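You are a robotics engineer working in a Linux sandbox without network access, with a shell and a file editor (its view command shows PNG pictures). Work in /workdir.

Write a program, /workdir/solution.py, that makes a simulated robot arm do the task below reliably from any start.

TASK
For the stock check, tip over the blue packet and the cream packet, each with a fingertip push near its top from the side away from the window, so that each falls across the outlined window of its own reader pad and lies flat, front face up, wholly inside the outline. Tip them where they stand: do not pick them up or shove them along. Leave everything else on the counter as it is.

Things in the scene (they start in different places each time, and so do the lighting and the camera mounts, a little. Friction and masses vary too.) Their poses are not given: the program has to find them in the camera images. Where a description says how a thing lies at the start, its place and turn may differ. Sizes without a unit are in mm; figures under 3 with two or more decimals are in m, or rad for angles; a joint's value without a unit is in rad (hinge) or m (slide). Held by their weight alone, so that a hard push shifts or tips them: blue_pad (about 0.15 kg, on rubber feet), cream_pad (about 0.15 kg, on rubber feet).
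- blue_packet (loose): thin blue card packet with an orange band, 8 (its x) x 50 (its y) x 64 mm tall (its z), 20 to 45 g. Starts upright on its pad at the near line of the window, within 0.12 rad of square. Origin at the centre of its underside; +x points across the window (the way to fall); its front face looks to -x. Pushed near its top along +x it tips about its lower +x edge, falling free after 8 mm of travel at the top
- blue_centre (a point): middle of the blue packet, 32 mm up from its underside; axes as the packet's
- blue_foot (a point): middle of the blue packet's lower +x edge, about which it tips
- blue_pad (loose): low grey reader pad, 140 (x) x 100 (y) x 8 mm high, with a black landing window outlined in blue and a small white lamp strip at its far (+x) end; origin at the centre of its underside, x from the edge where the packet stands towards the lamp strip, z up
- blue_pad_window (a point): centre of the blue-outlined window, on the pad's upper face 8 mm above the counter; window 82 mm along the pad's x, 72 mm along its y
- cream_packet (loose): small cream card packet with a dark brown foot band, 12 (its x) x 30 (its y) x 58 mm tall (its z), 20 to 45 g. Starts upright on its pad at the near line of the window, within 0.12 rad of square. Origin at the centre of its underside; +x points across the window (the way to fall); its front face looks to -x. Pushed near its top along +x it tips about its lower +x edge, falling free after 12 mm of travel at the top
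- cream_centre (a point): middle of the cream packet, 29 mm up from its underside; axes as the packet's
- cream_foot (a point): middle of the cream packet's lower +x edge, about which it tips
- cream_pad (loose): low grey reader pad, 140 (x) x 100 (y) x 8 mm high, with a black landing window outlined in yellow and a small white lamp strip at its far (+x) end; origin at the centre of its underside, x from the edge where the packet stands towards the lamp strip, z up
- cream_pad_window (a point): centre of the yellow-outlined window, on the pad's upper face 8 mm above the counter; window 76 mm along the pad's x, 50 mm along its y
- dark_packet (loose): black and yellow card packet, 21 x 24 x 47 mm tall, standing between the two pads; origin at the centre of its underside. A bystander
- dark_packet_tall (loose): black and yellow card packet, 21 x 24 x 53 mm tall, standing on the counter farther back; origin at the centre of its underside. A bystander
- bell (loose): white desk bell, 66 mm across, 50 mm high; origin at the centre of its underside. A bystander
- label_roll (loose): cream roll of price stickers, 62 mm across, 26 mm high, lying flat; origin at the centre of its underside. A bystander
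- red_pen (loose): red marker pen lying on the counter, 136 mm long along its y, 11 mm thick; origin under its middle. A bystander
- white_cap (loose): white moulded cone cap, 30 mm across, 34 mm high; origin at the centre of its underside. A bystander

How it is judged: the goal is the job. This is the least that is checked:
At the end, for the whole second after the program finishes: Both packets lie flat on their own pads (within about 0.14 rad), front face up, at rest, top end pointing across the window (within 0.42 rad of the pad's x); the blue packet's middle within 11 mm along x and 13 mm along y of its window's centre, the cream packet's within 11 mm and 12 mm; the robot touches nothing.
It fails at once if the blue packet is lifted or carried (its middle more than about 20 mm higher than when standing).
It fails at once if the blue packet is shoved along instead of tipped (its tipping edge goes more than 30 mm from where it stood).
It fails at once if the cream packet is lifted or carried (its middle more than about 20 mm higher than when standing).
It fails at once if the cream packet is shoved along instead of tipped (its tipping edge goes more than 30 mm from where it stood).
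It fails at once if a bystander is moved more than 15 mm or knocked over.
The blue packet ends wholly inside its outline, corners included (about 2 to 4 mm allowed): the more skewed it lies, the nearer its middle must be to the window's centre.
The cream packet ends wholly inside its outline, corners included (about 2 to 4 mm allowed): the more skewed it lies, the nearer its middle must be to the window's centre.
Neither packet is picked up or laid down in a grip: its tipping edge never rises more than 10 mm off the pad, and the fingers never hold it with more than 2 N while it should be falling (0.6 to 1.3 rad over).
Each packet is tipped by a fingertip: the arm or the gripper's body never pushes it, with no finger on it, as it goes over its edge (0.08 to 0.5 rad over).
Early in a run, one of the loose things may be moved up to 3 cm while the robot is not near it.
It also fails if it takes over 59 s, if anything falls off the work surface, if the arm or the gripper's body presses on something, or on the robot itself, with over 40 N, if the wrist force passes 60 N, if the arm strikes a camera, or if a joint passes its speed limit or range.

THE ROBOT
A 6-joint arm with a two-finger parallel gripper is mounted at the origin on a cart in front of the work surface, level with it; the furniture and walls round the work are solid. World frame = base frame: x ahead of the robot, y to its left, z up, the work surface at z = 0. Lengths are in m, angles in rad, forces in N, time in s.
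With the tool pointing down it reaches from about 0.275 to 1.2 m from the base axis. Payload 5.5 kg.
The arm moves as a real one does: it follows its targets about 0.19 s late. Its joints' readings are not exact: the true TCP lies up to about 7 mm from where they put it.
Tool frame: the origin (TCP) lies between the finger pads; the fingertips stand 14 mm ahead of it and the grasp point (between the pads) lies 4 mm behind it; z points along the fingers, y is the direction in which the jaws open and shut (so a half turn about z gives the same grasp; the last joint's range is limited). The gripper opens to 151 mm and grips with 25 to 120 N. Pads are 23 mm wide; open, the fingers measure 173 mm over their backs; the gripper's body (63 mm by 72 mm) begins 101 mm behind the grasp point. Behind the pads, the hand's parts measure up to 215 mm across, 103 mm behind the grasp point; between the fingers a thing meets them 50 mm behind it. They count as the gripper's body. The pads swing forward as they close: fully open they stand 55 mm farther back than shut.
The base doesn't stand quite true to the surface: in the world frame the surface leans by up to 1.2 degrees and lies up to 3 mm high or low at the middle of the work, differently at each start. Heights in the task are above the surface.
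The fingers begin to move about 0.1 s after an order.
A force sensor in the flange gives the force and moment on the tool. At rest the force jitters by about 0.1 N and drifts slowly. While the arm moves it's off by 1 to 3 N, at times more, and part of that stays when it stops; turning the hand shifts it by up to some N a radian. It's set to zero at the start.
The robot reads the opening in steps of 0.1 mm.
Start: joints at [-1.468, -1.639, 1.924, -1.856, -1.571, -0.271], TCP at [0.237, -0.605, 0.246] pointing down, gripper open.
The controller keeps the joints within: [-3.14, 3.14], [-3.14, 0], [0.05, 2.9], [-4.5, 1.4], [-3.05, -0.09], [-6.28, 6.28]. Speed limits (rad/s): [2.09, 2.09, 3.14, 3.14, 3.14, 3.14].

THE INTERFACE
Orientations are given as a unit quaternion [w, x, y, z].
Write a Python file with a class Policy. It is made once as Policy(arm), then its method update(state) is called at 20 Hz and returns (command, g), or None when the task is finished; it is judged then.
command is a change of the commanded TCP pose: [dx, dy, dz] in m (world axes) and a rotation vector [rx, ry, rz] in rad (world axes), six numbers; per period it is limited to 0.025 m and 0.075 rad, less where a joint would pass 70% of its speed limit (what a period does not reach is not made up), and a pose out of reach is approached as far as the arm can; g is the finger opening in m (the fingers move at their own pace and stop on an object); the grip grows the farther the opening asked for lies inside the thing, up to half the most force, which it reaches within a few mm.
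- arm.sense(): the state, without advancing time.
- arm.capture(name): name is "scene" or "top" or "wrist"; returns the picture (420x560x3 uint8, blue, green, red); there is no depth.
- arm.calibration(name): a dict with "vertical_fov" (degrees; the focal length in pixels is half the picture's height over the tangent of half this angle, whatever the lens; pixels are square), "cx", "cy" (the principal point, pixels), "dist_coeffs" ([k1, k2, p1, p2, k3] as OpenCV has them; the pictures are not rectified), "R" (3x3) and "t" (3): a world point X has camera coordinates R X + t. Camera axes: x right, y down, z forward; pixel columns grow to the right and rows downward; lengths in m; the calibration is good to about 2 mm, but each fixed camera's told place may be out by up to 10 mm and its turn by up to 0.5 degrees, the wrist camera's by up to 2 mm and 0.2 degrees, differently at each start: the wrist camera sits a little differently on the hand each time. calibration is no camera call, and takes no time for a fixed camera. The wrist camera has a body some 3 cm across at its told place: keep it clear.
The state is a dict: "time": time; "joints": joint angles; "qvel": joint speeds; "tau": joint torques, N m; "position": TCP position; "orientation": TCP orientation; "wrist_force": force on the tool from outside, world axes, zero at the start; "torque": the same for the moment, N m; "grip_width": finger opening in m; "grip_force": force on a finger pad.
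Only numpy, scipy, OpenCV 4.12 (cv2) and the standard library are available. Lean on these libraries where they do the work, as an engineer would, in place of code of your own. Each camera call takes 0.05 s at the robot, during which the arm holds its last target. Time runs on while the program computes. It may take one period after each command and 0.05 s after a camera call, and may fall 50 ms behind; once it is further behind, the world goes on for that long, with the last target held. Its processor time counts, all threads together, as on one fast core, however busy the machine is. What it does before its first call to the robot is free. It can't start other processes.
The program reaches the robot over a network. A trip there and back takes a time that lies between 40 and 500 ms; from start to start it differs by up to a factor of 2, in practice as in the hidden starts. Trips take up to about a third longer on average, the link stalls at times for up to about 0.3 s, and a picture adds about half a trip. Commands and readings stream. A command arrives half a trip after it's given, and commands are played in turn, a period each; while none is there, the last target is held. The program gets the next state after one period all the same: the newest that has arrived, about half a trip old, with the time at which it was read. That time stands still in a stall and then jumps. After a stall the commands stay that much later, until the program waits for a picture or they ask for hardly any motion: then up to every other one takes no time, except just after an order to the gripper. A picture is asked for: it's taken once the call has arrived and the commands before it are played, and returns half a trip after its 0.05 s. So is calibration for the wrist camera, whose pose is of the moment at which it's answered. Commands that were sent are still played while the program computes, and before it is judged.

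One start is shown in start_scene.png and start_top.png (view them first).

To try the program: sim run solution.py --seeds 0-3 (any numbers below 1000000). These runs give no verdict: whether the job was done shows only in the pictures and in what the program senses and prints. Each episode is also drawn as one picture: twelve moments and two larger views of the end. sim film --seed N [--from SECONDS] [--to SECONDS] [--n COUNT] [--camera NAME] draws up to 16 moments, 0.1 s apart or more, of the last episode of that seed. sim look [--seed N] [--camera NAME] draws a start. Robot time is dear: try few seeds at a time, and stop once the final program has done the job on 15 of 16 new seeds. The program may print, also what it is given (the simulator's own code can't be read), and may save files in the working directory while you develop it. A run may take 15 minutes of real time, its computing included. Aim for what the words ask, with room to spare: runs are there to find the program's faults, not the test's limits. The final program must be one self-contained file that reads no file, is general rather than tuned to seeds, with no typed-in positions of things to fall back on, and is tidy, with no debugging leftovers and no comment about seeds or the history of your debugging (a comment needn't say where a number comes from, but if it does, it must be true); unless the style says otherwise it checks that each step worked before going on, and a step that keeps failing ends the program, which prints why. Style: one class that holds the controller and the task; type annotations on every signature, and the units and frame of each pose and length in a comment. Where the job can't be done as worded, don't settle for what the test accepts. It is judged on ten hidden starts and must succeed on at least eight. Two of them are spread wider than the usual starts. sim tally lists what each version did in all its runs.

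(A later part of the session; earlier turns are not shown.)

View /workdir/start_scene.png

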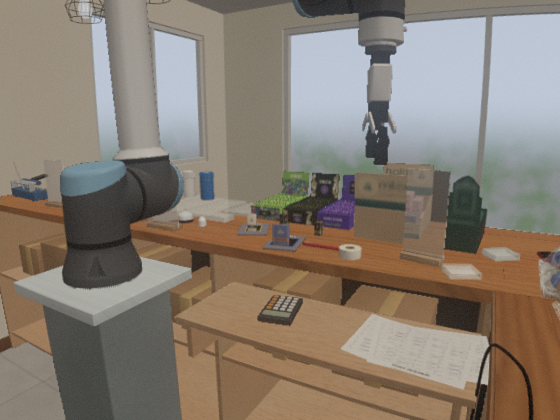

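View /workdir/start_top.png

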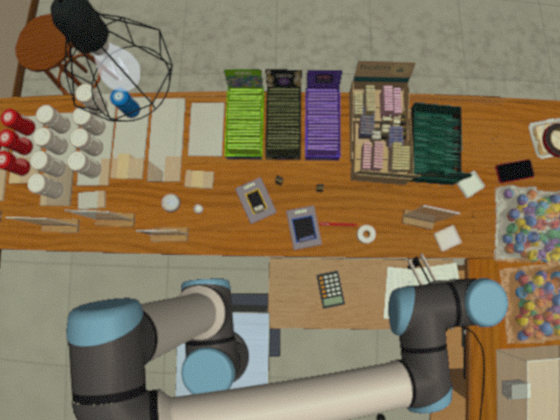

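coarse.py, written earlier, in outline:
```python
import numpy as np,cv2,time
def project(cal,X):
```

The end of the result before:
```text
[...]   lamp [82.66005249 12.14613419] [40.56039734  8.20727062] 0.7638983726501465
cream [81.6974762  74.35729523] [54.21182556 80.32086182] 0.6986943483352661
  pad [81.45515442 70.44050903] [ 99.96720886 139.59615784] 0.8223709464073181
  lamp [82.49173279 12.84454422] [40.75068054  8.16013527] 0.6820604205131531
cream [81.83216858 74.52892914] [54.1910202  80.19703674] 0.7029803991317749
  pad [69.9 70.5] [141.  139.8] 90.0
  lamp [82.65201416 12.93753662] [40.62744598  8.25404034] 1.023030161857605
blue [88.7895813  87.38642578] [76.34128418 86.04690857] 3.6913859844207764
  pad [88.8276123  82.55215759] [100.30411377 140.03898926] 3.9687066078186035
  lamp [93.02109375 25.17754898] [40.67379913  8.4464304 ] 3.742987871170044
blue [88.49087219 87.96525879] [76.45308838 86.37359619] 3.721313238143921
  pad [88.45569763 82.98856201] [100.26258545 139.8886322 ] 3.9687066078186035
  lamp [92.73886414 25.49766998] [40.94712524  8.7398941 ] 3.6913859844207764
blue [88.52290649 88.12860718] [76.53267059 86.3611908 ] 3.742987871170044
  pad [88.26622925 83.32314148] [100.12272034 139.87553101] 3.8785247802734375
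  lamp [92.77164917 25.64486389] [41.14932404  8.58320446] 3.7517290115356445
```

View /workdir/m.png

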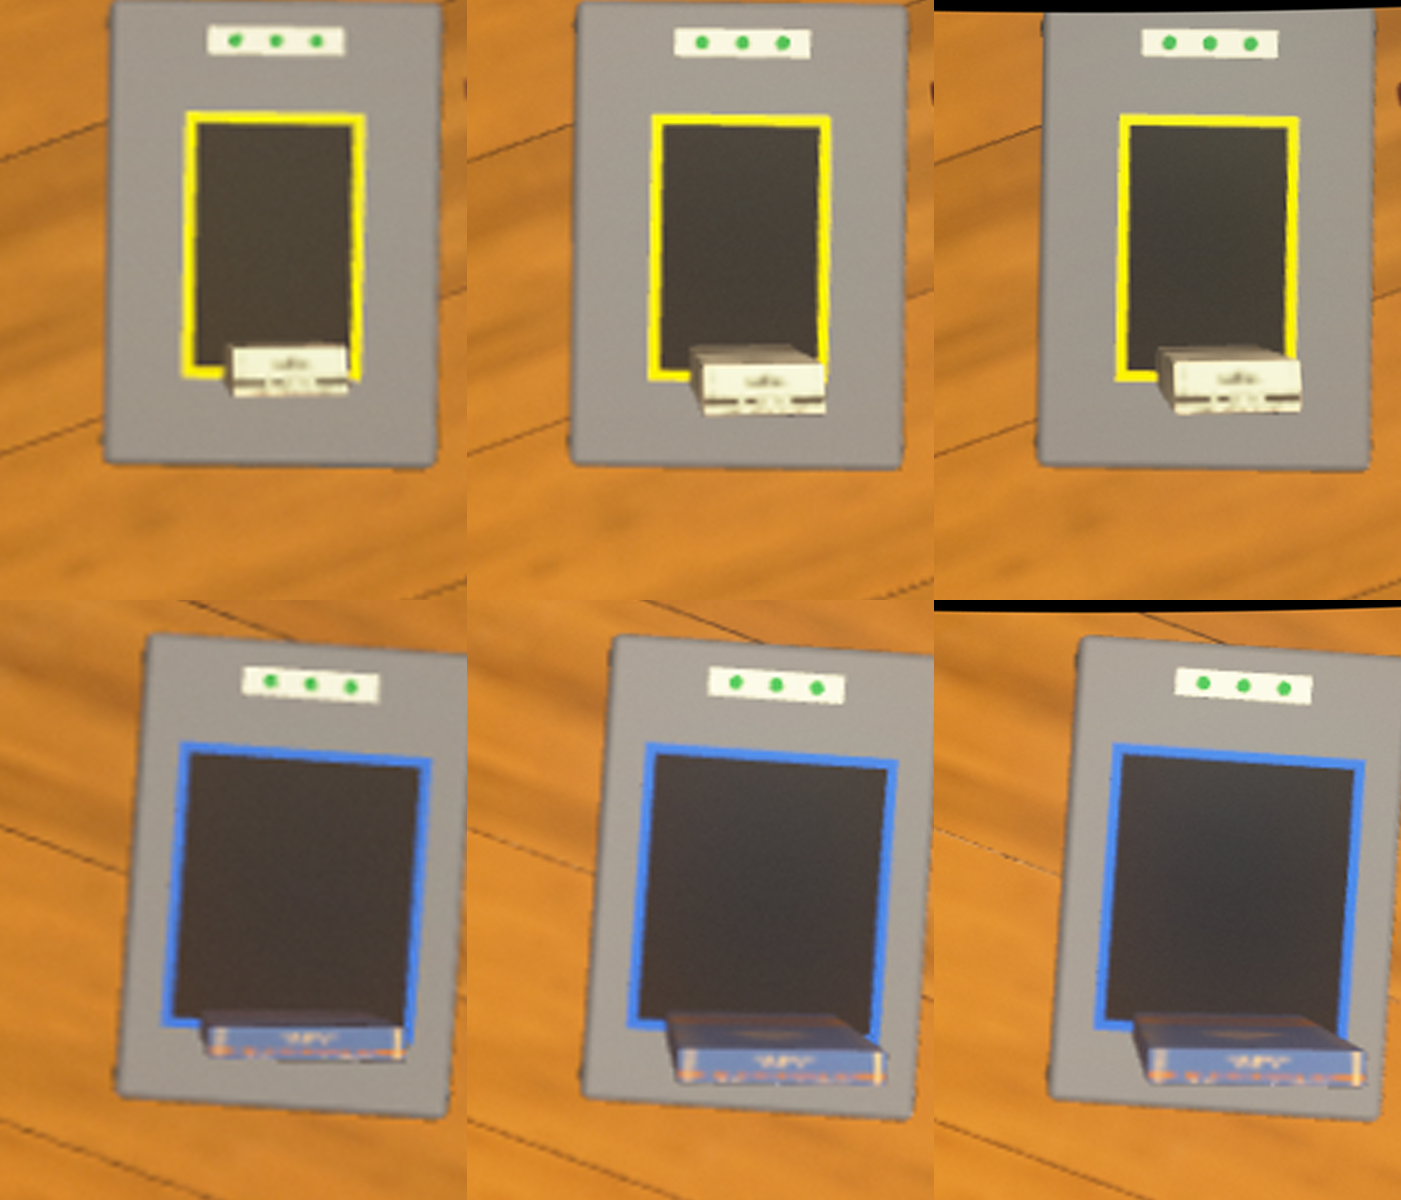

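```bash
cd /workdir; cat > prof.py <<'E'
import cv2,pickle,glob,numpy as np
from coarse import project
from scipy.signal import find_peaks
from scipy.ndimage import map_coordinates
d=pickle.load(open(sorted(glob.glob('data/p*.pkl'))[0],'rb'))
for i,(u,v,da) in {1:(81.7,74.3,.72),2:(81.8,74.5,.72),4:(88.5,88,3.73),5:(88.5,88.1,3.73)}.items():
    l=d['log'][i];m,x,y,a=d['pads']['cream' if i<3 else 'blue']
    X,Y=.09-v/1e3,.07-u/1e3;c=np.array([x+X*np.cos(a)-Y*np.sin(a),y+X*np.sin(a)+Y*np.cos(a),.008]);a-=np.radians(da)
    ex=np.array([np.cos(a),np.sin(a),0]);ey=np.array([-np.sin(a),np.cos(a),0]);s=np.arange(-.08,.08,.00005)
    hw=.02 if i<3 else .031
    for nm,e,o,r in (('x',ex,ey,np.linspace(-.005,.005,9)),('xl',ex,ey,np.linspace(hw-.001,hw,9)),('y',ey,ex,np.linspace(-.015,.03,40)),('ylamp',ey,ex,np.linspace(.0605,.0635,9))):
        uv=project(l['cal'],c+s[:,None,None]*e+r[None,:,None]*o)
        P=np.stack([map_coordinates(l['im'][...,k].astype(float),[uv[...,1],uv[...,0]],order=3,mode='nearest').mean(1) for k in range(3)],-1)
        g=np.linalg.norm(np.gradient(P,axis=0),axis=1);print(i,nm,np.round(s[find_peaks(g,height=1.2,distance=30)[0]]*1e3,2))
def ray(i,uv):
    cal=d['log'][i]['cal'];f=210/np.tan(np.radians(cal['vertical_fov']/2));K=np.array([[f,0,cal['cx']],[0,f,cal['cy']],[0,0,1]])
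    x=cv2.undistortPoints(np.array([[uv]],float),K,cal['dist_coeffs'])[0,0];return -cal['R'].T@cal['t'],cal['R'].T@[*x,1]
C,r=ray(3,(146,130));B=C-r*(C[2]-.015)/r[2];print('pane base',B)
C,r=ray(3,(82,141));k=(B[1]-C[1])/r[1];print('pane top',C+k*r)
E
python3 prof.py
for s in $(seq 100 123); do sim look --seed $s --camera top; done | tail -1
python3 -c "
import cv2,numpy as np
c=[cv2.resize(cv2.imread(f'pics/look_{i}.png')[140:270,150:400],None,fx=1.6,fy=1.6,interpolation=cv2.INTER_CUBIC) for i in range(9,33)]
cv2.imwrite('m.png',np.vstack([np.hstack(c[k:k+4]) for k in range(0,24,4)]))"
```

View /workdir/m.png

```text
1 x [-66.   -49.6  -46.75 -45.25 -34.95 -32.   -28.9   36.6   40.05  57.4
  59.95  63.65  65.45  73.45]
1 xl [-66.2  -39.65 -37.2   36.95  39.8   57.75  65.75  73.85]
1 y [-49.7  -26.9  -23.5   23.6   27.    48.7   50.45]
1 ylamp [-49.5  -20.25 -14.25 -10.45  -1.75   1.5   10.4   13.75  20.4   50.4 ]
2 x [-66.5  -64.85 -48.95 -46.1  -44.3  -33.75 -31.25 -29.3   36.8   40.1
  57.45  59.85  63.45  65.9 ]
2 xl [-66.65 -40.15 -36.7   36.8   40.05  57.6   65.6 ]
2 y [-49.75 -26.9  -23.7   23.7   26.95  50.25]
2 ylamp [-49.45 -20.35 -14.2  -10.4   -2.1    1.85  10.1   13.9   20.05  47.8
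  50.1 ]
4 x [-65.4  -63.8  -58.   -55.5  -53.55 -46.8  -35.95  39.75  42.9   58.4
  61.05  64.9   66.9   75.  ]
4 xl [-65.25 -63.5  -43.3  -41.75 -40.    39.8   42.9   75.3 ]
4 y [-49.55 -37.95 -34.65  34.8   38.1   48.7   50.6 ]
4 ylamp [-49.7  -20.65 -14.3  -10.65  -1.85   1.55  10.35  13.85  20.15  48.7
  50.35]
5 x [-65.5  -63.8  -57.95 -53.65 -46.5  -42.85 -41.2  -36.05  39.65  42.85
  58.55  61.05  64.25  66.7   72.95  74.7 ]
5 xl [-65.5  -63.8  -43.05 -40.05  39.95  43.05  74.65]
5 y [-49.6  -38.1  -34.9   34.8   38.05  48.85  50.55]
5 ylamp [-49.55 -20.45 -14.25 -10.6   -1.9    1.55   9.95  13.75  20.45  48.45
  50.35]
pane base [0.42454469 0.12902708 0.015     ]
pane top [0.42739865 0.12902708 0.15819863]
picture: /workdir/pics/look_32.png
```

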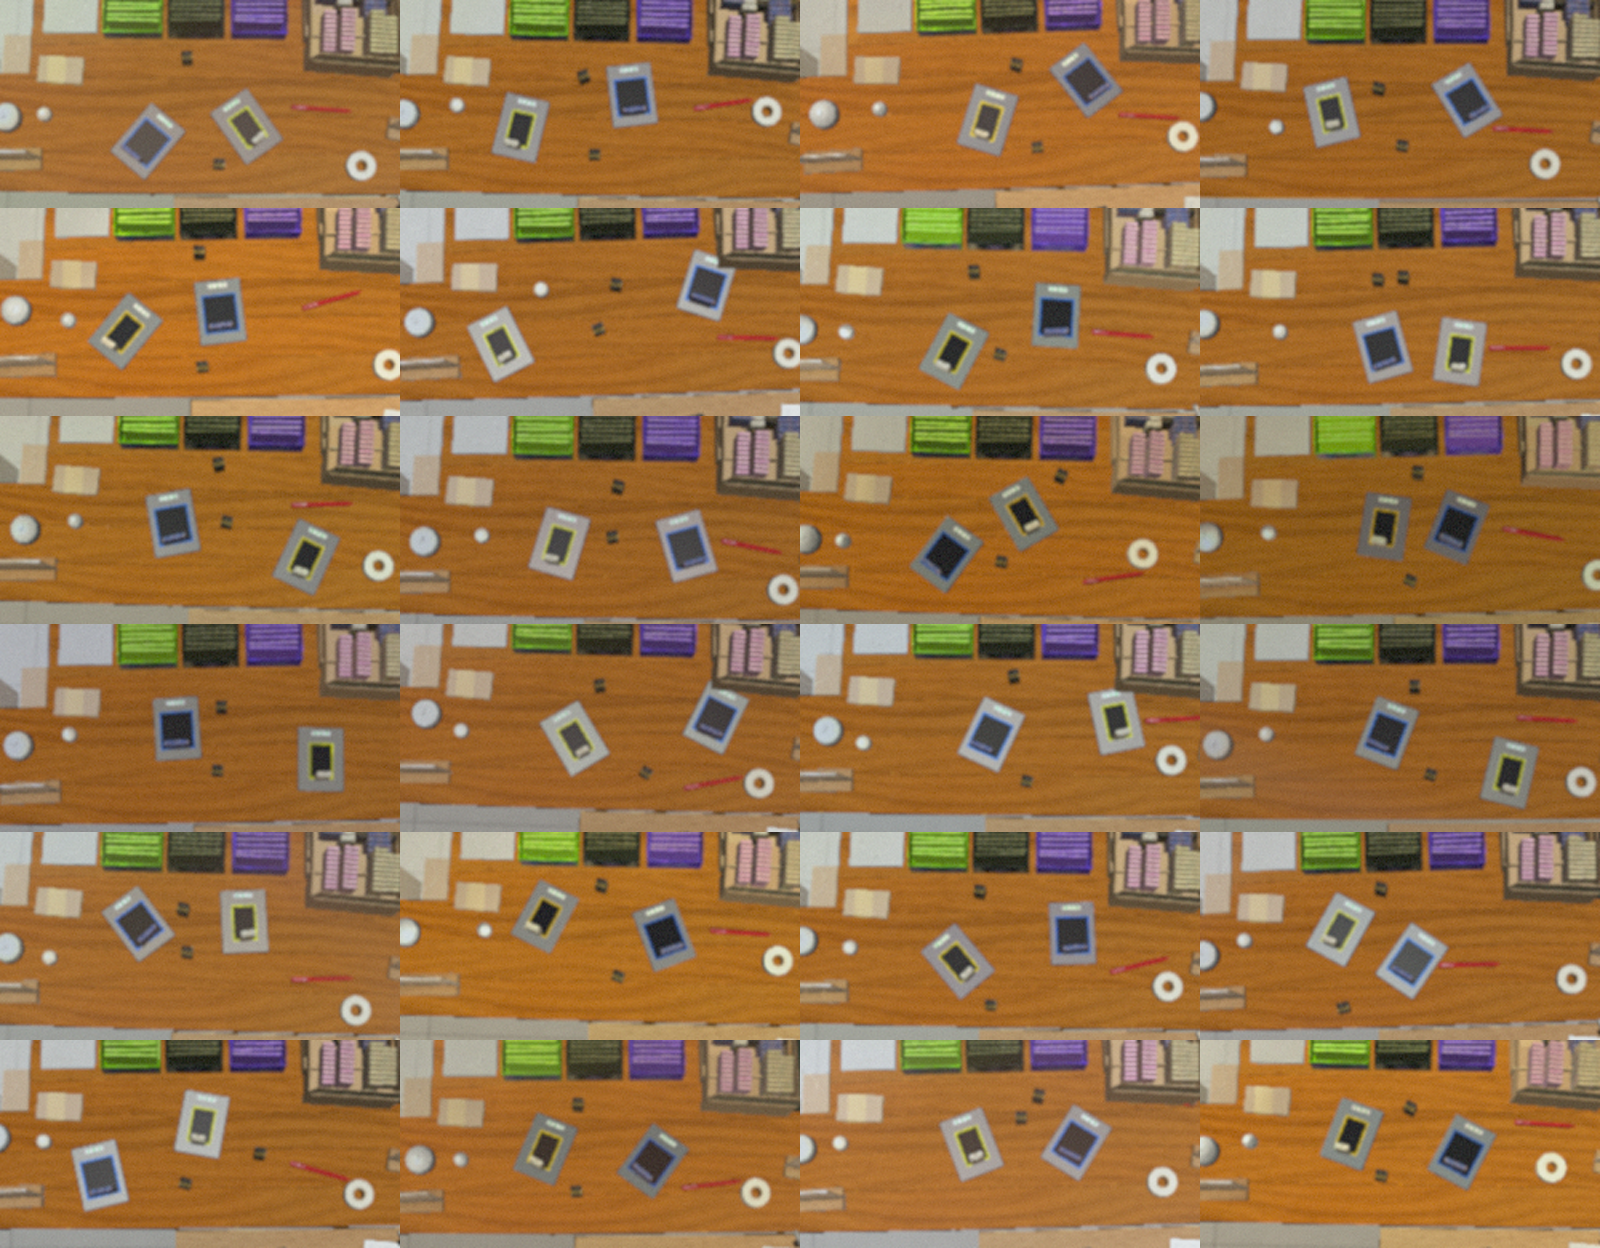

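```bash
cd /workdir; cat > solution.py <<'E'
"""Tip the blue and the cream packet across the windows of their reader pads.

The top camera finds the pads. For each pad the wrist camera then measures the
pad and its packet by fitting their edges, the shut fingers push the packet
slowly just under its top, and the wrist camera checks where it came to lie.

Lengths are in m and angles in rad. A "pose" is [x, y, z, yaw] in the world
frame. A pad's pose is that of its window's centre, x towards the lamp; a
packet's is that of the middle of the face it rests on, x the way it falls; the
hand's is that of the TCP, pointing down, with the tool's x (the camera side)
at that yaw.
"""
from collections.abc import Generator
from itertools import product
from typing import Any

import cv2
import numpy as np
from scipy.optimize import minimize
from scipy.spatial.transform import Rotation

Steps = Generator[np.ndarray, None, Any]  # yields one arm command per period
View = tuple[np.ndarray, np.ndarray]  # undistorted picture, 3x4 world-to-pixel matrix

# The things: m, each in its own frame.
PACKET_SIZE = {"blue": (0.008, 0.050, 0.064), "cream": (0.012, 0.030, 0.058)}
WINDOW_SIZE = {"blue": (0.082, 0.072), "cream": (0.076, 0.050)}
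PAD_SIZE = (0.140, 0.100, 0.008)
PAD_CENTRE_X = {"blue": 0.005, "cream": 0.004}  # ahead of the window's centre
LAMP_X = 0.0576  # ahead of the pad's centre
LAMP_SIZE = (0.0082, 0.0406)
OUTLINE_INNER, OUTLINE_OUTER = -0.0012, 0.002  # the line's edges, out from the window's
FOOT_INSET = 0.007  # usual place of the tipping edge, inside the window's near line

# The shut fingers: m, tool frame.
TIP_AHEAD = 0.014  # fingertips, along z
TIP_HALF_WIDTH = 0.0115  # their pushing side, along x

# Motion.
PERIOD = 0.05  # s
TRAVEL_Z = 0.22  # m, world: TCP height for crossing the counter
SURVEY_SETBACK = 0.07  # m, TCP behind a pad's centre, so that the camera is over it
STANDOFF = 0.018  # m, fingers behind the packet's front face before the push
HOVER = 0.020  # m, fingertips above the standing packet's top while looking
PUSH_DEPTH = 0.009  # m, fingertips below the packet's top while pushing
OVERTRAVEL = 0.009  # m, pushed beyond the point where the packet falls free
FAST, SLOW, PUSH_SPEED = 0.30, 0.10, 0.025  # m/s, peak
TURN_SPEED = 1.0  # rad/s, peak
BUMP_FORCE = 15.0  # N, change of wrist force within one move that means a collision
ATTEMPTS = 3

# Vision.
PLAN_STEP = 0.004  # m per pixel of a plan view of the counter
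PLAN_ORIGIN, PLAN_EXTENT = (0.2, -0.8), (0.8, 1.6)  # m, world x and y searched for pads
MIN_PAD_MATCH = 0.6  # normalised correlation
MIN_PAD_EDGES, MIN_PACKET_EDGES = 40.0, 15.0  # colour step across the edges, grey levels


class Policy:
    """Controller and task, written as a generator that yields the commands."""

    def __init__(self, arm: Any) -> None:
        self.arm = arm
        self.state = arm.sense()
        # Commanded TCP position (m) and orientation, world frame.
        self.position = np.array(self.state["position"])
        self.orientation = Rotation.from_quat(self.state["orientation"], scalar_first=True)
        self.steps = self._task()

    def update(self, state: dict[str, Any]) -> tuple[np.ndarray, float] | None:
        """Give the next command, with the fingers shut throughout."""
        self.state = state
        command = next(self.steps, None)
        return None if command is None else (command, 0.0)

    # ------------------------------------------------------------------ task

    def _task(self) -> Steps:
        inside: dict[str, bool] = {}
        try:
            places = yield from self._find_pads()
            yield from self._shut_fingers()
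            for place in places:
                name, landed_inside = yield from self._tip_packet(place, list(inside))
                inside[name] = landed_inside
                yield from self._rise()
        except RuntimeError as error:
            print(f"Stopped: {error}.")
            return
        outside = [name for name, good in inside.items() if not good]
        if outside:
            print(f"Failed: {' and '.join(outside)} fell over the line and may not be shoved in.")
        else:
            print("Done: both packets lie inside their outlines.")

    def _find_pads(self) -> Steps:
        """Return the two pads' rough poses, nearest to the hand first."""
        for _ in range(ATTEMPTS):
            plan = self._plan_view(self._look("top"), PLAN_ORIGIN, PLAN_EXTENT)
            places = self._match_pads(plan, PLAN_ORIGIN, 2)
            if len(places) == 2:
                return sorted(places, key=lambda p: np.linalg.norm(p[:2] - self.position[:2]))
            yield from self._hold(0.5)
        raise RuntimeError("the top camera does not show two pads")

    def _tip_packet(self, place: np.ndarray, done: list[str]) -> Steps:
        """Tip the packet on the pad near the pose `place`.

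        Returns its name and whether it lies inside the outline.
        """
        overtravel = OVERTRAVEL
        for _ in range(ATTEMPTS):
            name, pad = yield from self._survey(place, done)
            place = pad
            pad, packet, standing = yield from self._inspect(name, pad)
            if standing:
                yield from self._move(self._behind(name, packet, STANDOFF, HOVER), FAST)
                pad, packet, standing = yield from self._inspect(name, pad)
            if standing:
                yield from self._push(name, packet, overtravel)
                pad, packet, standing = yield from self._inspect(name, pad)
            if packet is not None and not standing:
                margin = self._margin(name, pad, packet)
                print(f"{name}: lies flat, {margin * 1000:.1f} mm to spare in its window.")
                return name, margin > -OUTLINE_OUTER
            problem = "still stands" if standing else "cannot be seen on its pad"
            print(f"{name}: the packet {problem}.")
            if standing:
                overtravel += OVERTRAVEL / 2
        raise RuntimeError(f"after {ATTEMPTS} attempts the {name} packet {problem}")

    def _survey(self, place: np.ndarray, done: list[str]) -> Steps:
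        """Look down on the pad near the pose `place`; return its name and pose."""
        extent = (0.32, 0.32)  # m, world x and y searched round the place
        origin = (place[0] - extent[0] / 2, place[1] - extent[1] / 2)
        yield from self._rise()
        for _ in range(ATTEMPTS):
            above = np.array([place[0] - SURVEY_SETBACK, place[1], TRAVEL_Z, 0.0])
            yield from self._move(above, FAST)
            yield from self._settle()
            view = self._look("wrist")
            for place in self._match_pads(self._plan_view(view, origin, extent), origin, 1):
                fits = [
                    (*self._fit_pad(view, name, place + [0, 0, 0, turn]), name)
                    for name, turn in product(PACKET_SIZE, (0.0, np.pi))
                ]
                score, pad, name = max(fits, key=lambda fit: fit[0])
                if score > MIN_PAD_EDGES and name not in done:
                    return name, pad
        raise RuntimeError("the wrist camera does not show the next pad")

    def _inspect(self, name: str, pad: np.ndarray) -> Steps:
        """Measure afresh, from where the hand is, the pad last seen at the pose `pad`.

        Returns its pose, its packet's pose (None if unseen) and whether that stands.
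        """
        yield from self._settle()
        view = self._look("wrist")
        score, seen = self._fit_pad(view, name, pad)
        if score < MIN_PAD_EDGES:
            return pad, None, False
        fits = [(*self._fit_packet(view, name, seen, up), up) for up in (True, False)]
        score, packet, standing = max(fits, key=lambda fit: fit[0])
        if score < MIN_PACKET_EDGES:
            return seen, None, False
        return seen, packet, standing

    def _push(self, name: str, packet: np.ndarray, overtravel: float) -> Steps:
        """Push the packet standing at this pose `overtravel` (m) past its balance."""
        hover = self._behind(name, packet, STANDOFF, HOVER)
        travel = PACKET_SIZE[name][0] + overtravel
        yield from self._move(hover, SLOW)
        yield from self._move(self._behind(name, packet, STANDOFF, -PUSH_DEPTH), SLOW)
        yield from self._settle()
        yield from self._move(self._behind(name, packet, -travel, -PUSH_DEPTH), PUSH_SPEED)
        yield from self._hold(0.5)
        yield from self._move(hover, SLOW)

    def _behind(self, name: str, packet: np.ndarray, gap: float, rise: float) -> np.ndarray:
        """Hand pose square to the standing packet's middle.

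        The fingertips are `gap` (m) behind its front face and `rise` (m) above its top.
        """
        thickness, _, height = PACKET_SIZE[name]
        offset = [-thickness / 2 - gap - TIP_HALF_WIDTH, 0.0, height + rise + TIP_AHEAD]
        return np.append(self._to_world(packet, np.array([offset]))[0], packet[3])

    def _margin(self, name: str, pad: np.ndarray, packet: np.ndarray) -> float:
        """Least distance (m) of the lying packet's corners inside the window."""
        _, width, length = PACKET_SIZE[name]
        corners = self._to_world(packet, self._rectangle(0.0, length, width)[:, 0])
        in_pad = Rotation.from_euler("z", -pad[3]).apply(corners - pad[:3])
        return float(np.min(np.array(WINDOW_SIZE[name]) / 2 - np.abs(in_pad[:, :2])))

    # ---------------------------------------------------------------- motion

    def _move(self, pose: np.ndarray, speed: float) -> Steps:
        """Go straight to a hand pose at up to `speed` (m/s); back off from a collision."""
        orientation = Rotation.from_euler("xz", [np.pi, pose[3]])
        shift = pose[:3] - self.position
        turn = (orientation * self.orientation.inv()).as_rotvec()
        duration = max(np.linalg.norm(shift) / speed, np.linalg.norm(turn) / TURN_SPEED)
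        periods = int(duration * np.pi / 2 / PERIOD) + 4
        shares = np.diff(-np.cos(np.linspace(0.0, np.pi, periods + 1)) / 2)
        commands = np.outer(shares, np.concatenate([shift, turn]))
        rest_force = self.state["wrist_force"]
        for sent, command in enumerate(commands):
            if np.linalg.norm(self.state["wrist_force"] - rest_force) > BUMP_FORCE:
                yield from -commands[:sent][::-1]
                raise RuntimeError("the hand ran into something")
            yield command
        self.position, self.orientation = pose[:3].copy(), orientation

    def _rise(self) -> Steps:
        """Go straight up to the travel height."""
        if self.position[2] < TRAVEL_Z:
            tool_x = self.orientation.apply([1.0, 0.0, 0.0])
            yaw = np.arctan2(tool_x[1], tool_x[0])
            yield from self._move(np.array([*self.position[:2], TRAVEL_Z, yaw]), FAST)

    def _hold(self, seconds: float) -> Steps:
        yield from np.zeros((round(seconds / PERIOD), 6))

    def _settle(self) -> Steps:
        """Wait until the hand is at rest at its commanded position."""
        for _ in range(round(3.0 / PERIOD)):
            error = np.linalg.norm(self.state["position"] - self.position)
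            if error < 0.001 and np.abs(self.state["qvel"]).max() < 0.005:
                return
            yield np.zeros(6)
        raise RuntimeError(f"the hand does not settle, {error * 1000:.1f} mm from its target")

    def _shut_fingers(self) -> Steps:
        for _ in range(round(4.0 / PERIOD)):
            if self.state["grip_width"] < 0.002:
                return
            yield np.zeros(6)
        raise RuntimeError("the fingers do not shut")

    # ---------------------------------------------------------------- vision

    def _look(self, camera: str) -> View:
        picture = self.arm.capture(camera)
        cal = self.arm.calibration(camera)
        height, width = picture.shape[:2]
        focal = height / 2 / np.tan(np.radians(cal["vertical_fov"]) / 2)
        lens = np.array([[focal, 0, cal["cx"]], [0, focal, cal["cy"]], [0, 0, 1]])
        border = 20  # pixels of room for the straightened picture's rim
        ideal = lens + [[0, 0, border], [0, 0, border], [0, 0, 0]]
        maps = cv2.initUndistortRectifyMap(
            lens, np.asarray(cal["dist_coeffs"]), None, ideal,
            (width + 2 * border, height + 2 * border), cv2.CV_32FC1,
        )
        picture = cv2.remap(
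            picture.astype(np.float32), *maps, cv2.INTER_CUBIC, borderMode=cv2.BORDER_REPLICATE
        )
        return picture, ideal @ np.column_stack([cal["R"], cal["t"]])

    @staticmethod
    def _plan_view(
        view: View, origin: tuple[float, float], extent: tuple[float, float]
    ) -> np.ndarray:
        """Map of the pads' plane from `origin` (m, world); columns along x, rows along y."""
        picture, projection = view
        to_world = np.array(
            [[PLAN_STEP, 0, origin[0]], [0, PLAN_STEP, origin[1]], [0, 0, PAD_SIZE[2]], [0, 0, 1]]
        )
        return cv2.warpPerspective(
            cv2.GaussianBlur(picture, (0, 0), 0.7), projection @ to_world,
            (round(extent[0] / PLAN_STEP), round(extent[1] / PLAN_STEP)),
            flags=cv2.INTER_LINEAR | cv2.WARP_INVERSE_MAP,
        )

    @staticmethod
    def _match_pads(plan: np.ndarray, origin: tuple[float, float], count: int) -> list[np.ndarray]:
        """Rough poses of up to `count` pads in a plan view; each may be half a turn out."""
        half = 20  # pixels
        x, y = np.abs(np.meshgrid(*[np.arange(-2 * half, 2 * half + 1) * PLAN_STEP] * 2))
        window = np.mean(list(WINDOW_SIZE.values()), axis=0)
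        sketch = np.full((*x.shape, 3), (35, 100, 165), np.float32)  # wood
        sketch[(x < PAD_SIZE[0] / 2) & (y < PAD_SIZE[1] / 2)] = 135  # grey pad
        sketch[(x < window[0] / 2) & (y < window[1] / 2)] = 60  # black window
        sketch = cv2.GaussianBlur(sketch, (0, 0), 1.0)
        yaws = np.radians(np.arange(-90, 90, 10))
        scores = []
        for yaw in yaws:
            turn = cv2.getRotationMatrix2D((2 * half, 2 * half), -np.degrees(yaw), 1.0)
            turned = cv2.warpAffine(sketch, turn, x.shape)[half:-half, half:-half]
            scores.append(cv2.matchTemplate(plan, turned, cv2.TM_CCOEFF_NORMED))
        best, best_yaw = np.max(scores, axis=0), yaws[np.argmax(scores, axis=0)]
        poses = []
        while len(poses) < count and best.max() > MIN_PAD_MATCH:
            column, row = cv2.minMaxLoc(best)[3]
            centre = np.add(origin, (np.array([column, row]) + half) * PLAN_STEP)
            poses.append(np.array([*centre, PAD_SIZE[2], best_yaw[row, column]]))
            cv2.circle(best, (column, row), round(PAD_SIZE[1] / PLAN_STEP), 0.0, cv2.FILLED)
        return poses

    def _fit_pad(self, view: View, name: str, guess: np.ndarray) -> tuple[float, np.ndarray]:
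        """Score and pose of the pad near the pose `guess`; its apparent size gives its height."""
        window = np.array(WINDOW_SIZE[name])
        edges = np.concatenate([  # the outline's near side is left out: the packet hides it
            self._rectangle(0.0, *(window + 2 * OUTLINE_INNER))[1:],
            self._rectangle(0.0, *(window + 2 * OUTLINE_OUTER))[1:],
            self._rectangle(PAD_CENTRE_X[name] + LAMP_X, *LAMP_SIZE),
            self._rectangle(PAD_CENTRE_X[name], *PAD_SIZE[:2]),
        ])
        return self._fit(view, edges, guess, (0.012, 0.008, 0.12), 0.002, True)

    def _fit_packet(
        self, view: View, name: str, pad: np.ndarray, standing: bool
    ) -> tuple[float, np.ndarray]:
        """Score and pose of the packet, standing or lying on the pad at the pose `pad`."""
        thickness, width, height = PACKET_SIZE[name]
        if standing:
            size, reach = (thickness, width, height), (0.012, 0.012, 0.2)
            usual_x = FOOT_INSET - WINDOW_SIZE[name][0] / 2 - thickness / 2
        else:
            size, reach, usual_x = (height, width, thickness), (0.020, 0.016, 0.3), 0.0
        guess = np.append(self._to_world(pad, np.array([[usual_x, 0.0, 0.0]]))[0], pad[3])
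        edges = self._rectangle(0.0, *size[:2]) + [0.0, 0.0, size[2]]
        if standing:
            tipping_edge = self._rectangle(0.0, *size[:2])[2]
            edges = np.concatenate([edges, [tipping_edge]])
        return self._fit(view, edges, guess, reach, 0.001, False)

    def _fit(
        self, view: View, edges: np.ndarray, guess: np.ndarray,
        reach: tuple[float, float, float], step: float, free_height: bool,
    ) -> tuple[float, np.ndarray]:
        """Score and pose at which a thing's edges (m, its own frame) best match the picture.

        A grid of pitch `step` (m) covers `reach` (m along the thing's x and y, rad of
        yaw) round the pose `guess`; the best point of it is then refined.
        """
        yaw_step = 0.04
        grid = np.meshgrid(*[
            np.linspace(-span, span, 2 * round(span / pitch) + 1)
            for span, pitch in zip((*reach[:2], 0.0, reach[2]), (step, step, step, yaw_step))
        ])
        offsets = np.stack(grid, axis=-1).reshape(-1, 4)
        poses = np.column_stack([self._to_world(guess, offsets[:, :3]), guess[3] + offsets[:, 3]])
        start = poses[np.argmax(self._edge_scores(view, edges, poses))]
        axes = np.diag([step / 2, step / 2, 0.004, yaw_step / 2])
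        if not free_height:
            axes = np.delete(axes, 2, axis=0)
        simplex = np.vstack([np.zeros(len(axes)), np.eye(len(axes))])
        result = minimize(
            lambda move: -self._edge_scores(view, edges, (start + move @ axes)[None])[0],
            simplex[0], method="Nelder-Mead",
            options={"initial_simplex": simplex, "xatol": 0.03, "fatol": 0.05},
        )
        return -result.fun, start + result.x @ axes

    def _edge_scores(self, view: View, edges: np.ndarray, poses: np.ndarray) -> np.ndarray:
        """Colour step across the edges (m, the thing's frame) at each of the poses.

        It is a geometric mean, so that every edge has to show for a good score.
        """
        picture, projection = view
        ends = self._to_world(poses, edges.reshape(-1, 3)) @ projection[:, :3].T + projection[:, 3]
        ends = (ends[..., :2] / ends[..., 2:]).astype(np.float32).reshape(len(poses), -1, 2, 1, 2)
        first, along = ends[:, :, 0], ends[:, :, 1] - ends[:, :, 0]
        across = along[..., ::-1] * np.float32([1, -1])
        across /= np.linalg.norm(across, axis=-1, keepdims=True)
        points = first + along * np.linspace(0.08, 0.92, 12, dtype=np.float32)[:, None]
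        left, right = (
            cv2.remap(picture, side.reshape(len(poses), -1, 2), None, cv2.INTER_LINEAR)
            for side in (points + across, points - across)
        )
        steps = np.sqrt(np.einsum("psc,psc->ps", left - right, left - right))
        noise = 3.0  # grey levels
        return np.exp(np.log(steps + noise).mean(axis=1)) - noise

    # -------------------------------------------------------------- geometry

    @staticmethod
    def _rectangle(centre_x: float, length: float, width: float) -> np.ndarray:
        """Near, right, far and left sides of a level rectangle, as pairs of points (m)."""
        corners = np.array([[-1, 1, 0], [-1, -1, 0], [1, -1, 0], [1, 1, 0]])
        corners = corners * [length / 2, width / 2, 0.0] + [centre_x, 0.0, 0.0]
        return np.stack([corners, np.roll(corners, -1, axis=0)], axis=1)

    @staticmethod
    def _to_world(poses: np.ndarray, points: np.ndarray) -> np.ndarray:
        """World coordinates (m) of points given in the frame of one pose, or of each of many."""
        turns = Rotation.from_rotvec(poses[..., 3:] * [0.0, 0.0, 1.0]).as_matrix()
        return points @ np.swapaxes(turns, -1, -2) + poses[..., None, :3]
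E
cat > off.py <<'E'
import pickle,glob,time,cv2,numpy as np,solution as S
np.set_printoptions(precision=4,suppress=True,linewidth=160)
d=pickle.load(open(sorted(glob.glob('data/p*.pkl'))[0],'rb'))
class A:
    def capture(s,n):return s.im
    def calibration(s,n):return s.cal
P=S.Policy.__new__(S.Policy);P.arm=a=A()
import sys
if len(sys.argv)>1:
  a.cal=d['tc'];S.MIN_PAD_MATCH=.3
  mm=cv2.minMaxLoc;L=[]
  def f(b): L.append(round(float(b.max()),2));return mm(b)
  cv2.minMaxLoc=f
  for i in [*range(1,7),*range(9,33)]:
    a.im=cv2.imread(f'pics/look_{i}.png');t=time.process_time();L.clear()
    r=P._match_pads(P._plan_view(P._look('top'),S.PLAN_ORIGIN,S.PLAN_EXTENT),S.PLAN_ORIGIN,3);print(i,L,*r,round(time.process_time()-t,2))
  cv2.minMaxLoc=mm
for i,l in enumerate(d['log']):
    a.im,a.cal=l['im'],l['cal'];v=P._look('wrist');m,x,y,_=d['pads']['cream' if i<3 else 'blue']
    o=(x-.16,y-.16);pl=P._match_pads(P._plan_view(v,o,(.32,.32)),o,1)[0];t=time.process_time()
    fits=[(*P._fit_pad(v,n,pl+[0,0,0,tu]),n) for n in S.PACKET_SIZE for tu in (0,np.pi)]
    sc,pad,n=max(fits,key=lambda f:f[0]);print(l['tag'],pl,[round(float(f[0])) for f in fits],pad,round(time.process_time()-t,2))
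    for up in (True,False):
        t=time.process_time();print('   ',up,*P._fit_packet(v,n,pad,up),round(time.process_time()-t,2))
E
python3 off.py top
```

```text
1 [0.91, 0.79, 0.51] [ 0.524  -0.056   0.008   0.3491] [ 0.544  -0.3     0.008  -0.3491] [0.884  0.396  0.008  0.8727] 0.39
2 [0.93, 0.8, 0.51] [ 0.544  -0.092   0.008  -0.5236] [ 0.444  -0.392   0.008  -0.6981] [0.86   0.372  0.008  0.6981] 0.36
3 [0.94, 0.79, 0.52] [ 0.436  -0.344   0.008   0.1745] [ 0.508  -0.128   0.008  -0.5236] [0.868  0.364  0.008  0.8727] 0.29
4 [0.93, 0.76, 0.51] [ 0.496  -0.084   0.008  -0.6981] [ 0.472  -0.328   0.008  -0.5236] [0.836  0.392  0.008  0.8727] 0.3
5 [0.88, 0.74, 0.47] [ 0.524  -0.36    0.008  -0.3491] [ 0.468   0.012   0.008  -0.6981] [0.852  0.364  0.008  0.5236] 0.26
6 [0.93, 0.75, 0.49] [ 0.46    0.004   0.008  -0.1745] [ 0.444  -0.268   0.008  -0.3491] [0.892  0.364  0.008  0.8727] 0.29
9 [0.92, 0.73, 0.48] [ 0.432  -0.076   0.008  -0.6981] [ 0.46   -0.288   0.008   0.5236] [ 0.804 -0.328  0.008  0.   ] 0.27
10 [0.92, 0.79, 0.49] [ 0.528  -0.26    0.008   0.1745] [ 0.464  -0.016   0.008  -0.1745] [0.868  0.364  0.008  0.6981] 0.27
11 [0.92, 0.76, 0.53] [ 0.56   -0.376   0.008   0.6981] [ 0.476  -0.16    0.008  -0.3491] [0.856  0.36   0.008  0.8727] 0.26
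12 [0.94, 0.76, 0.51] [ 0.516  -0.336   0.008   0.5236] [ 0.496  -0.04    0.008   0.1745] [0.848  0.376  0.008  0.8727] 0.25
13 [0.92, 0.85, 0.51] [ 0.512  -0.232   0.008   0.1745] [ 0.472  -0.028   0.008  -0.6981] [0.876  0.364  0.008  0.6981] 0.26
14 [0.84, 0.72, 0.47] [ 0.56   -0.42    0.008  -0.3491] [0.444  0.028  0.008  0.5236] [0.86   0.364  0.008  0.8727] 0.26
15 [0.91, 0.84, 0.5] [ 0.5    -0.312   0.008  -0.1745] [ 0.428  -0.088   0.008  -0.5236] [0.872  0.384  0.008  0.5236] 0.26
16 [0.92, 0.78, 0.51] [ 0.436  -0.152   0.008   0.1745] [ 0.424  -0.316   0.008  -0.1745] [0.844  0.36   0.008  0.6981] 0.26
17 [0.93, 0.8, 0.5] [ 0.504  -0.132   0.008   0.1745] [ 0.428  -0.416   0.008  -0.5236] [0.884  0.344  0.008  0.6981] 0.25
18 [0.9, 0.74, 0.48] [ 0.448  -0.376   0.008   0.1745] [ 0.464  -0.1     0.008  -0.3491] [0.86   0.364  0.008  0.6981] 0.26
19 [0.93, 0.8, 0.52] [ 0.44   -0.072   0.008  -0.6981] [ 0.524  -0.24    0.008   0.5236] [0.868  0.364  0.008  0.6981] 0.26
20 [0.89, 0.78, 0.51] [ 0.496  -0.312   0.008  -0.3491] [ 0.5    -0.156   0.008  -0.1745] [0.844  0.364  0.008  0.8727] 0.31
21 [0.92, 0.8, 0.5] [ 0.512 -0.14   0.008  0.   ] [ 0.44  -0.448  0.008  0.   ] [0.844  0.352  0.008  0.6981] 0.29
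22 [0.87, 0.73, 0.55] [ 0.528  -0.44    0.008  -0.5236] [ 0.488  -0.136   0.008   0.5236] [0.9    0.36   0.008  0.6981] 0.29
23 [0.9, 0.69, 0.5] [ 0.496  -0.168   0.008  -0.5236] [ 0.52   -0.44    0.008   0.1745] [0.876  0.36   0.008  0.8727] 0.35
24 [0.94, 0.79, 0.5] [ 0.5    -0.16    0.008  -0.3491] [ 0.408  -0.424   0.008  -0.3491] [0.86   0.36   0.008  0.8727] 0.34
25 [0.92, 0.74, 0.46] [ 0.54   -0.056   0.008   0.6981] [ 0.54  -0.284  0.008  0.   ] [0.876  0.388  0.008  0.8727] 0.28
26 [0.92, 0.82, 0.52] [ 0.512  -0.328   0.008   0.3491] [ 0.56   -0.072   0.008  -0.5236] [0.88   0.34   0.008  1.0472] 0.34
27 [0.93, 0.8, 0.53] [ 0.512 -0.344  0.008  0.   ] [ 0.46   -0.096   0.008   0.6981] [0.868  0.368  0.008  0.8727] 0.34
28 [0.88, 0.74, 0.5] [ 0.456  -0.212   0.008  -0.6981] [ 0.528  -0.06    0.008  -0.5236] [0.848  0.396  0.008  0.8727] 0.34
29 [0.89, 0.71, 0.52] [0.448  0.028  0.008  0.1745] [ 0.556  -0.196   0.008  -0.1745] [0.876  0.396  0.008  0.8727] 0.32
30 [0.9, 0.78, 0.47] [ 0.472  -0.304   0.008  -0.6981] [ 0.504  -0.072   0.008  -0.3491] [ 0.632   0.512   0.008  -1.3963] 0.37
31 [0.92, 0.77, 0.46] [ 0.512  -0.352   0.008  -0.5236] [ 0.512  -0.128   0.008   0.3491] [ 0.632   0.524   0.008  -1.3963] 0.37
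32 [0.91, 0.83, 0.5] [ 0.492  -0.324   0.008  -0.5236] [ 0.536  -0.084   0.008  -0.3491] [0.896  0.368  0.008  0.5236] 0.38
creamhi [ 0.558  -0.322   0.008  -0.3491] [32, 18, 131, 36] [ 0.5531 -0.3186  0.0085 -0.3621] 0.27
    True 139.35983276367188 [ 0.5204 -0.3066  0.0085 -0.3497] 0.17
    False 29.687042236328125 [ 0.5497 -0.3247  0.0085 -0.3479] 0.34
creammid [ 0.554  -0.318   0.008  -0.3491] [29, 12, 133, 41] [ 0.5527 -0.3183  0.0076 -0.3611] 0.25
    True 114.87004852294922 [ 0.5204 -0.3059  0.0076 -0.3496] 0.13
    False 28.5170841217041 [ 0.5624 -0.3124  0.0076 -0.3493] 0.28
creamlo [ 0.554  -0.318   0.008  -0.3491] [21, 9, 102, 31] [ 0.5525 -0.3183  0.0083 -0.3618] 0.25
    True 109.0467758178711 [ 0.5199 -0.3062  0.0083 -0.3298] 0.1
    False 28.62398338317871 [ 0.561  -0.3117  0.0083 -0.3633] 0.2
bluehi [ 0.538  -0.07    0.008   0.3491] [113, 33, 35, 13] [ 0.5347 -0.0708  0.008   0.2808] 0.24
    True 54.92953872680664 [ 0.4971 -0.0805  0.008   0.3483] 0.12
    False 23.70488739013672 [ 0.5436 -0.0771  0.008   0.3043] 0.24
bluemid [ 0.538  -0.07    0.008   0.3491] [114, 45, 32, 17] [ 0.5342 -0.0706  0.0081  0.2806] 0.24
    True 54.26474380493164 [ 0.4956 -0.0792  0.0081  0.3278] 0.11
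    False 24.093799591064453 [ 0.5432 -0.0764  0.0081  0.2842] 0.28
bluelo [ 0.534  -0.07    0.008   0.3491] [112, 43, 30, 17] [ 0.5339 -0.0706  0.0084  0.2801] 0.22
    True 51.672969818115234 [ 0.4955 -0.0794  0.0084  0.3328] 0.13
    False 24.226987838745117 [ 0.5424 -0.076   0.0084  0.278 ] 0.25
```

```bash
cd /workdir; sed -i 's/^MIN_PAD_EDGES, MIN_PACKET_EDGES = 40.0, 15.0/MIN_PAD_EDGES, MIN_PACKET_EDGES = 50.0, 25.0/' solution.py
cat > hooks.txt <<'E'

import pickle,time
_Base=Policy
class Policy(_Base):
    def __init__(s,arm):
        s.log=[];super().__init__(arm)
    def _fit_pad(s,view,name,guess):
        r=super()._fit_pad(view,name,guess);s.ps=r[0];return r
    def _fit_packet(s,view,name,pad,standing):
        sc,p=super()._fit_packet(view,name,pad,standing)
        rel=Rotation.from_euler('z',-pad[3]).apply(p[:3]-pad[:3])*1e3
        if standing: s.first=(sc,p,rel)
        else:
            up=s.first[0]>sc;b=s.first if up else (sc,p,rel)
            print(f"  t={s.state['time']:.1f} {name} pad {np.round(pad[:3]*1e3,1)} {pad[3]:.2f} s={s.ps:.0f} up={s.first[0]:.0f} flat={sc:.0f} rel={np.round(b[2][:2],1)} {b[1][3]-pad[3]:.3f}")
            s.log.append(dict(im=view[0].clip(0,255).astype(np.uint8),P=view[1],name=name,pad=pad,packet=b[1],up=up))
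        return sc,p
    def update(s,st):
        r=super().update(st)
        if r is None: pickle.dump(s.log,open(f'data/r{time.time():.2f}.pkl','wb'))
        return r
E
cat > show.py <<'E'
import pickle,glob,sys,cv2,numpy as np,solution as S
P=S.Policy;rows=[]
for f in sorted(glob.glob('data/r*.pkl'))[-int(sys.argv[1]):]:
    row=[]
    for l in pickle.load(open(f,'rb'))[:6]:
        pr=lambda X:(lambda h:h[...,:2]/h[...,2:])(X@l['P'][:,:3].T+l['P'][:,3])
        c=pr(l['pad'][:3])+[0,8];k=2.2;o=c-[60,75]
        im=cv2.warpAffine(l['im'],np.array([[k,0,-k*o[0]],[0,k,-k*o[1]]]),(264,330),flags=cv2.INTER_CUBIC)
        t,w,h=S.PACKET_SIZE[l['name']];s=(t,w,h) if l['up'] else (h,w,t)
        for q in pr(P._to_world(l['packet'],P._rectangle(0,*s[:2])[:,0]+[0,0,s[2]])): cv2.circle(im,tuple(np.round((q-o)*k).astype(int)),2,(0,0,255),-1)
        row.append(im)
    row+=[np.zeros((330,264,3),np.uint8)]*(6-len(row));rows.append(np.hstack(row))
cv2.imwrite('m.png',np.vstack(rows))
E
cat solution.py hooks.txt > dev.py; sim run dev.py --seeds 0-2; python3 show.py 3
```

View /workdir/m.png

```text
seed 0: ran (26.7 s, 0.91 s of it while the program computed)
  peaks (forces smoothed over 0.04 s; joint_speed as a share of its limit): {'wrist_N': 1.25, 'joint_speed': 0.3}
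  printed:
      t=4.2 cream pad [ 460.  -237.6   10.4] 0.34 s=151 up=109 flat=32 rel=[-39.4   1.8] 0.082
      t=6.3 cream pad [ 459.7 -237.8   10.7] 0.34 s=150 up=113 flat=31 rel=[-39.4   1.7] 0.085
      t=12.6 cream pad [ 459.6 -237.8   11.1] 0.34 s=149 up=71 flat=240 rel=[-3.6  5.1] 0.082
    cream: lies flat, 2.6 mm to spare in its window.
      t=16.0 blue pad [480.1  19.1  13.9] -0.73 s=118 up=57 flat=24 rel=[-34.3   1. ] 0.088
      t=18.4 blue pad [479.4  19.7  14.1] -0.73 s=123 up=53 flat=24 rel=[-34.7   2.5] 0.087
      t=24.3 blue pad [479.4  19.8  14. ] -0.73 s=120 up=37 flat=149 rel=[2.5 5.6] 0.087
    blue: lies flat, 2.7 mm to spare in its window.
    Done: both packets lie inside their outlines.
seed 1: ran (26.8 s, 0.97 s of it while the program computed)
  peaks (forces smoothed over 0.04 s; joint_speed as a share of its limit): {'wrist_N': 1.34, 'joint_speed': 0.22}
  printed:
      t=4.1 cream pad [ 552.7 -318.6    7.1] -0.36 s=134 up=118 flat=28 rel=[-34.9  -0.2] 0.028
      t=6.3 cream pad [ 552.6 -318.     7.8] -0.36 s=132 up=102 flat=29 rel=[-34.8  -0.1] 0.026
      t=12.7 cream pad [ 552.5 -318.     8.1] -0.36 s=130 up=37 flat=202 rel=[0.6 0.6] 0.034
    cream: lies flat, 7.9 mm to spare in its window.
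      t=15.9 blue pad [535.2 -70.3   7.4] 0.28 s=110 up=46 flat=24 rel=[-39.    2.1] 0.062
      t=18.2 blue pad [534.  -70.5   8.2] 0.28 s=113 up=49 flat=24 rel=[-39.3   2. ] 0.042
      t=24.2 blue pad [534.  -70.5   8.1] 0.28 s=111 up=58 flat=137 rel=[-2.7  3. ] 0.058
    blue: lies flat, 4.9 mm to spare in its window.
    Done: both packets lie inside their outlines.
seed 2: ran (28.32 s, 1.09 s of it while the program computed)
  peaks (forces smoothed over 0.04 s; joint_speed as a share of its limit): {'wrist_N': 1.31, 'joint_speed': 0.28}
  printed:
      t=4.1 cream pad [ 456.7 -402.4    3.4] -0.68 s=147 up=102 flat=34 rel=[-35.6  -0.5] 0.102
      t=6.8 cream pad [ 455.8 -400.9    3.9] -0.68 s=145 up=106 flat=32 rel=[-35.6  -1.1] 0.127
      t=13.3 cream pad [ 455.7 -401.     4. ] -0.68 s=143 up=70 flat=237 rel=[0.6 3.7] 0.108
    cream: lies flat, 3.2 mm to spare in its window.
      t=16.8 blue pad [564.2 -94.9   8.5] -0.62 s=128 up=47 flat=26 rel=[-36.7   0.2] -0.016
      t=19.5 blue pad [563.2 -93.6   8.7] -0.62 s=127 up=48 flat=25 rel=[-37.1   0.5] -0.020
      t=25.7 blue pad [563.1 -93.5   9. ] -0.62 s=121 up=49 flat=173 rel=[ 1.2 -0.2] -0.024
    blue: lies flat, 7.2 mm to spare in its window.
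    Done: both packets lie inside their outlines.
seed 0 drawn, picture: /workdir/pics/film_5_0.png
seed 1 drawn, picture: /workdir/pics/film_5_1.png
seed 2 drawn, picture: /workdir/pics/film_5_2.png
3 run
```

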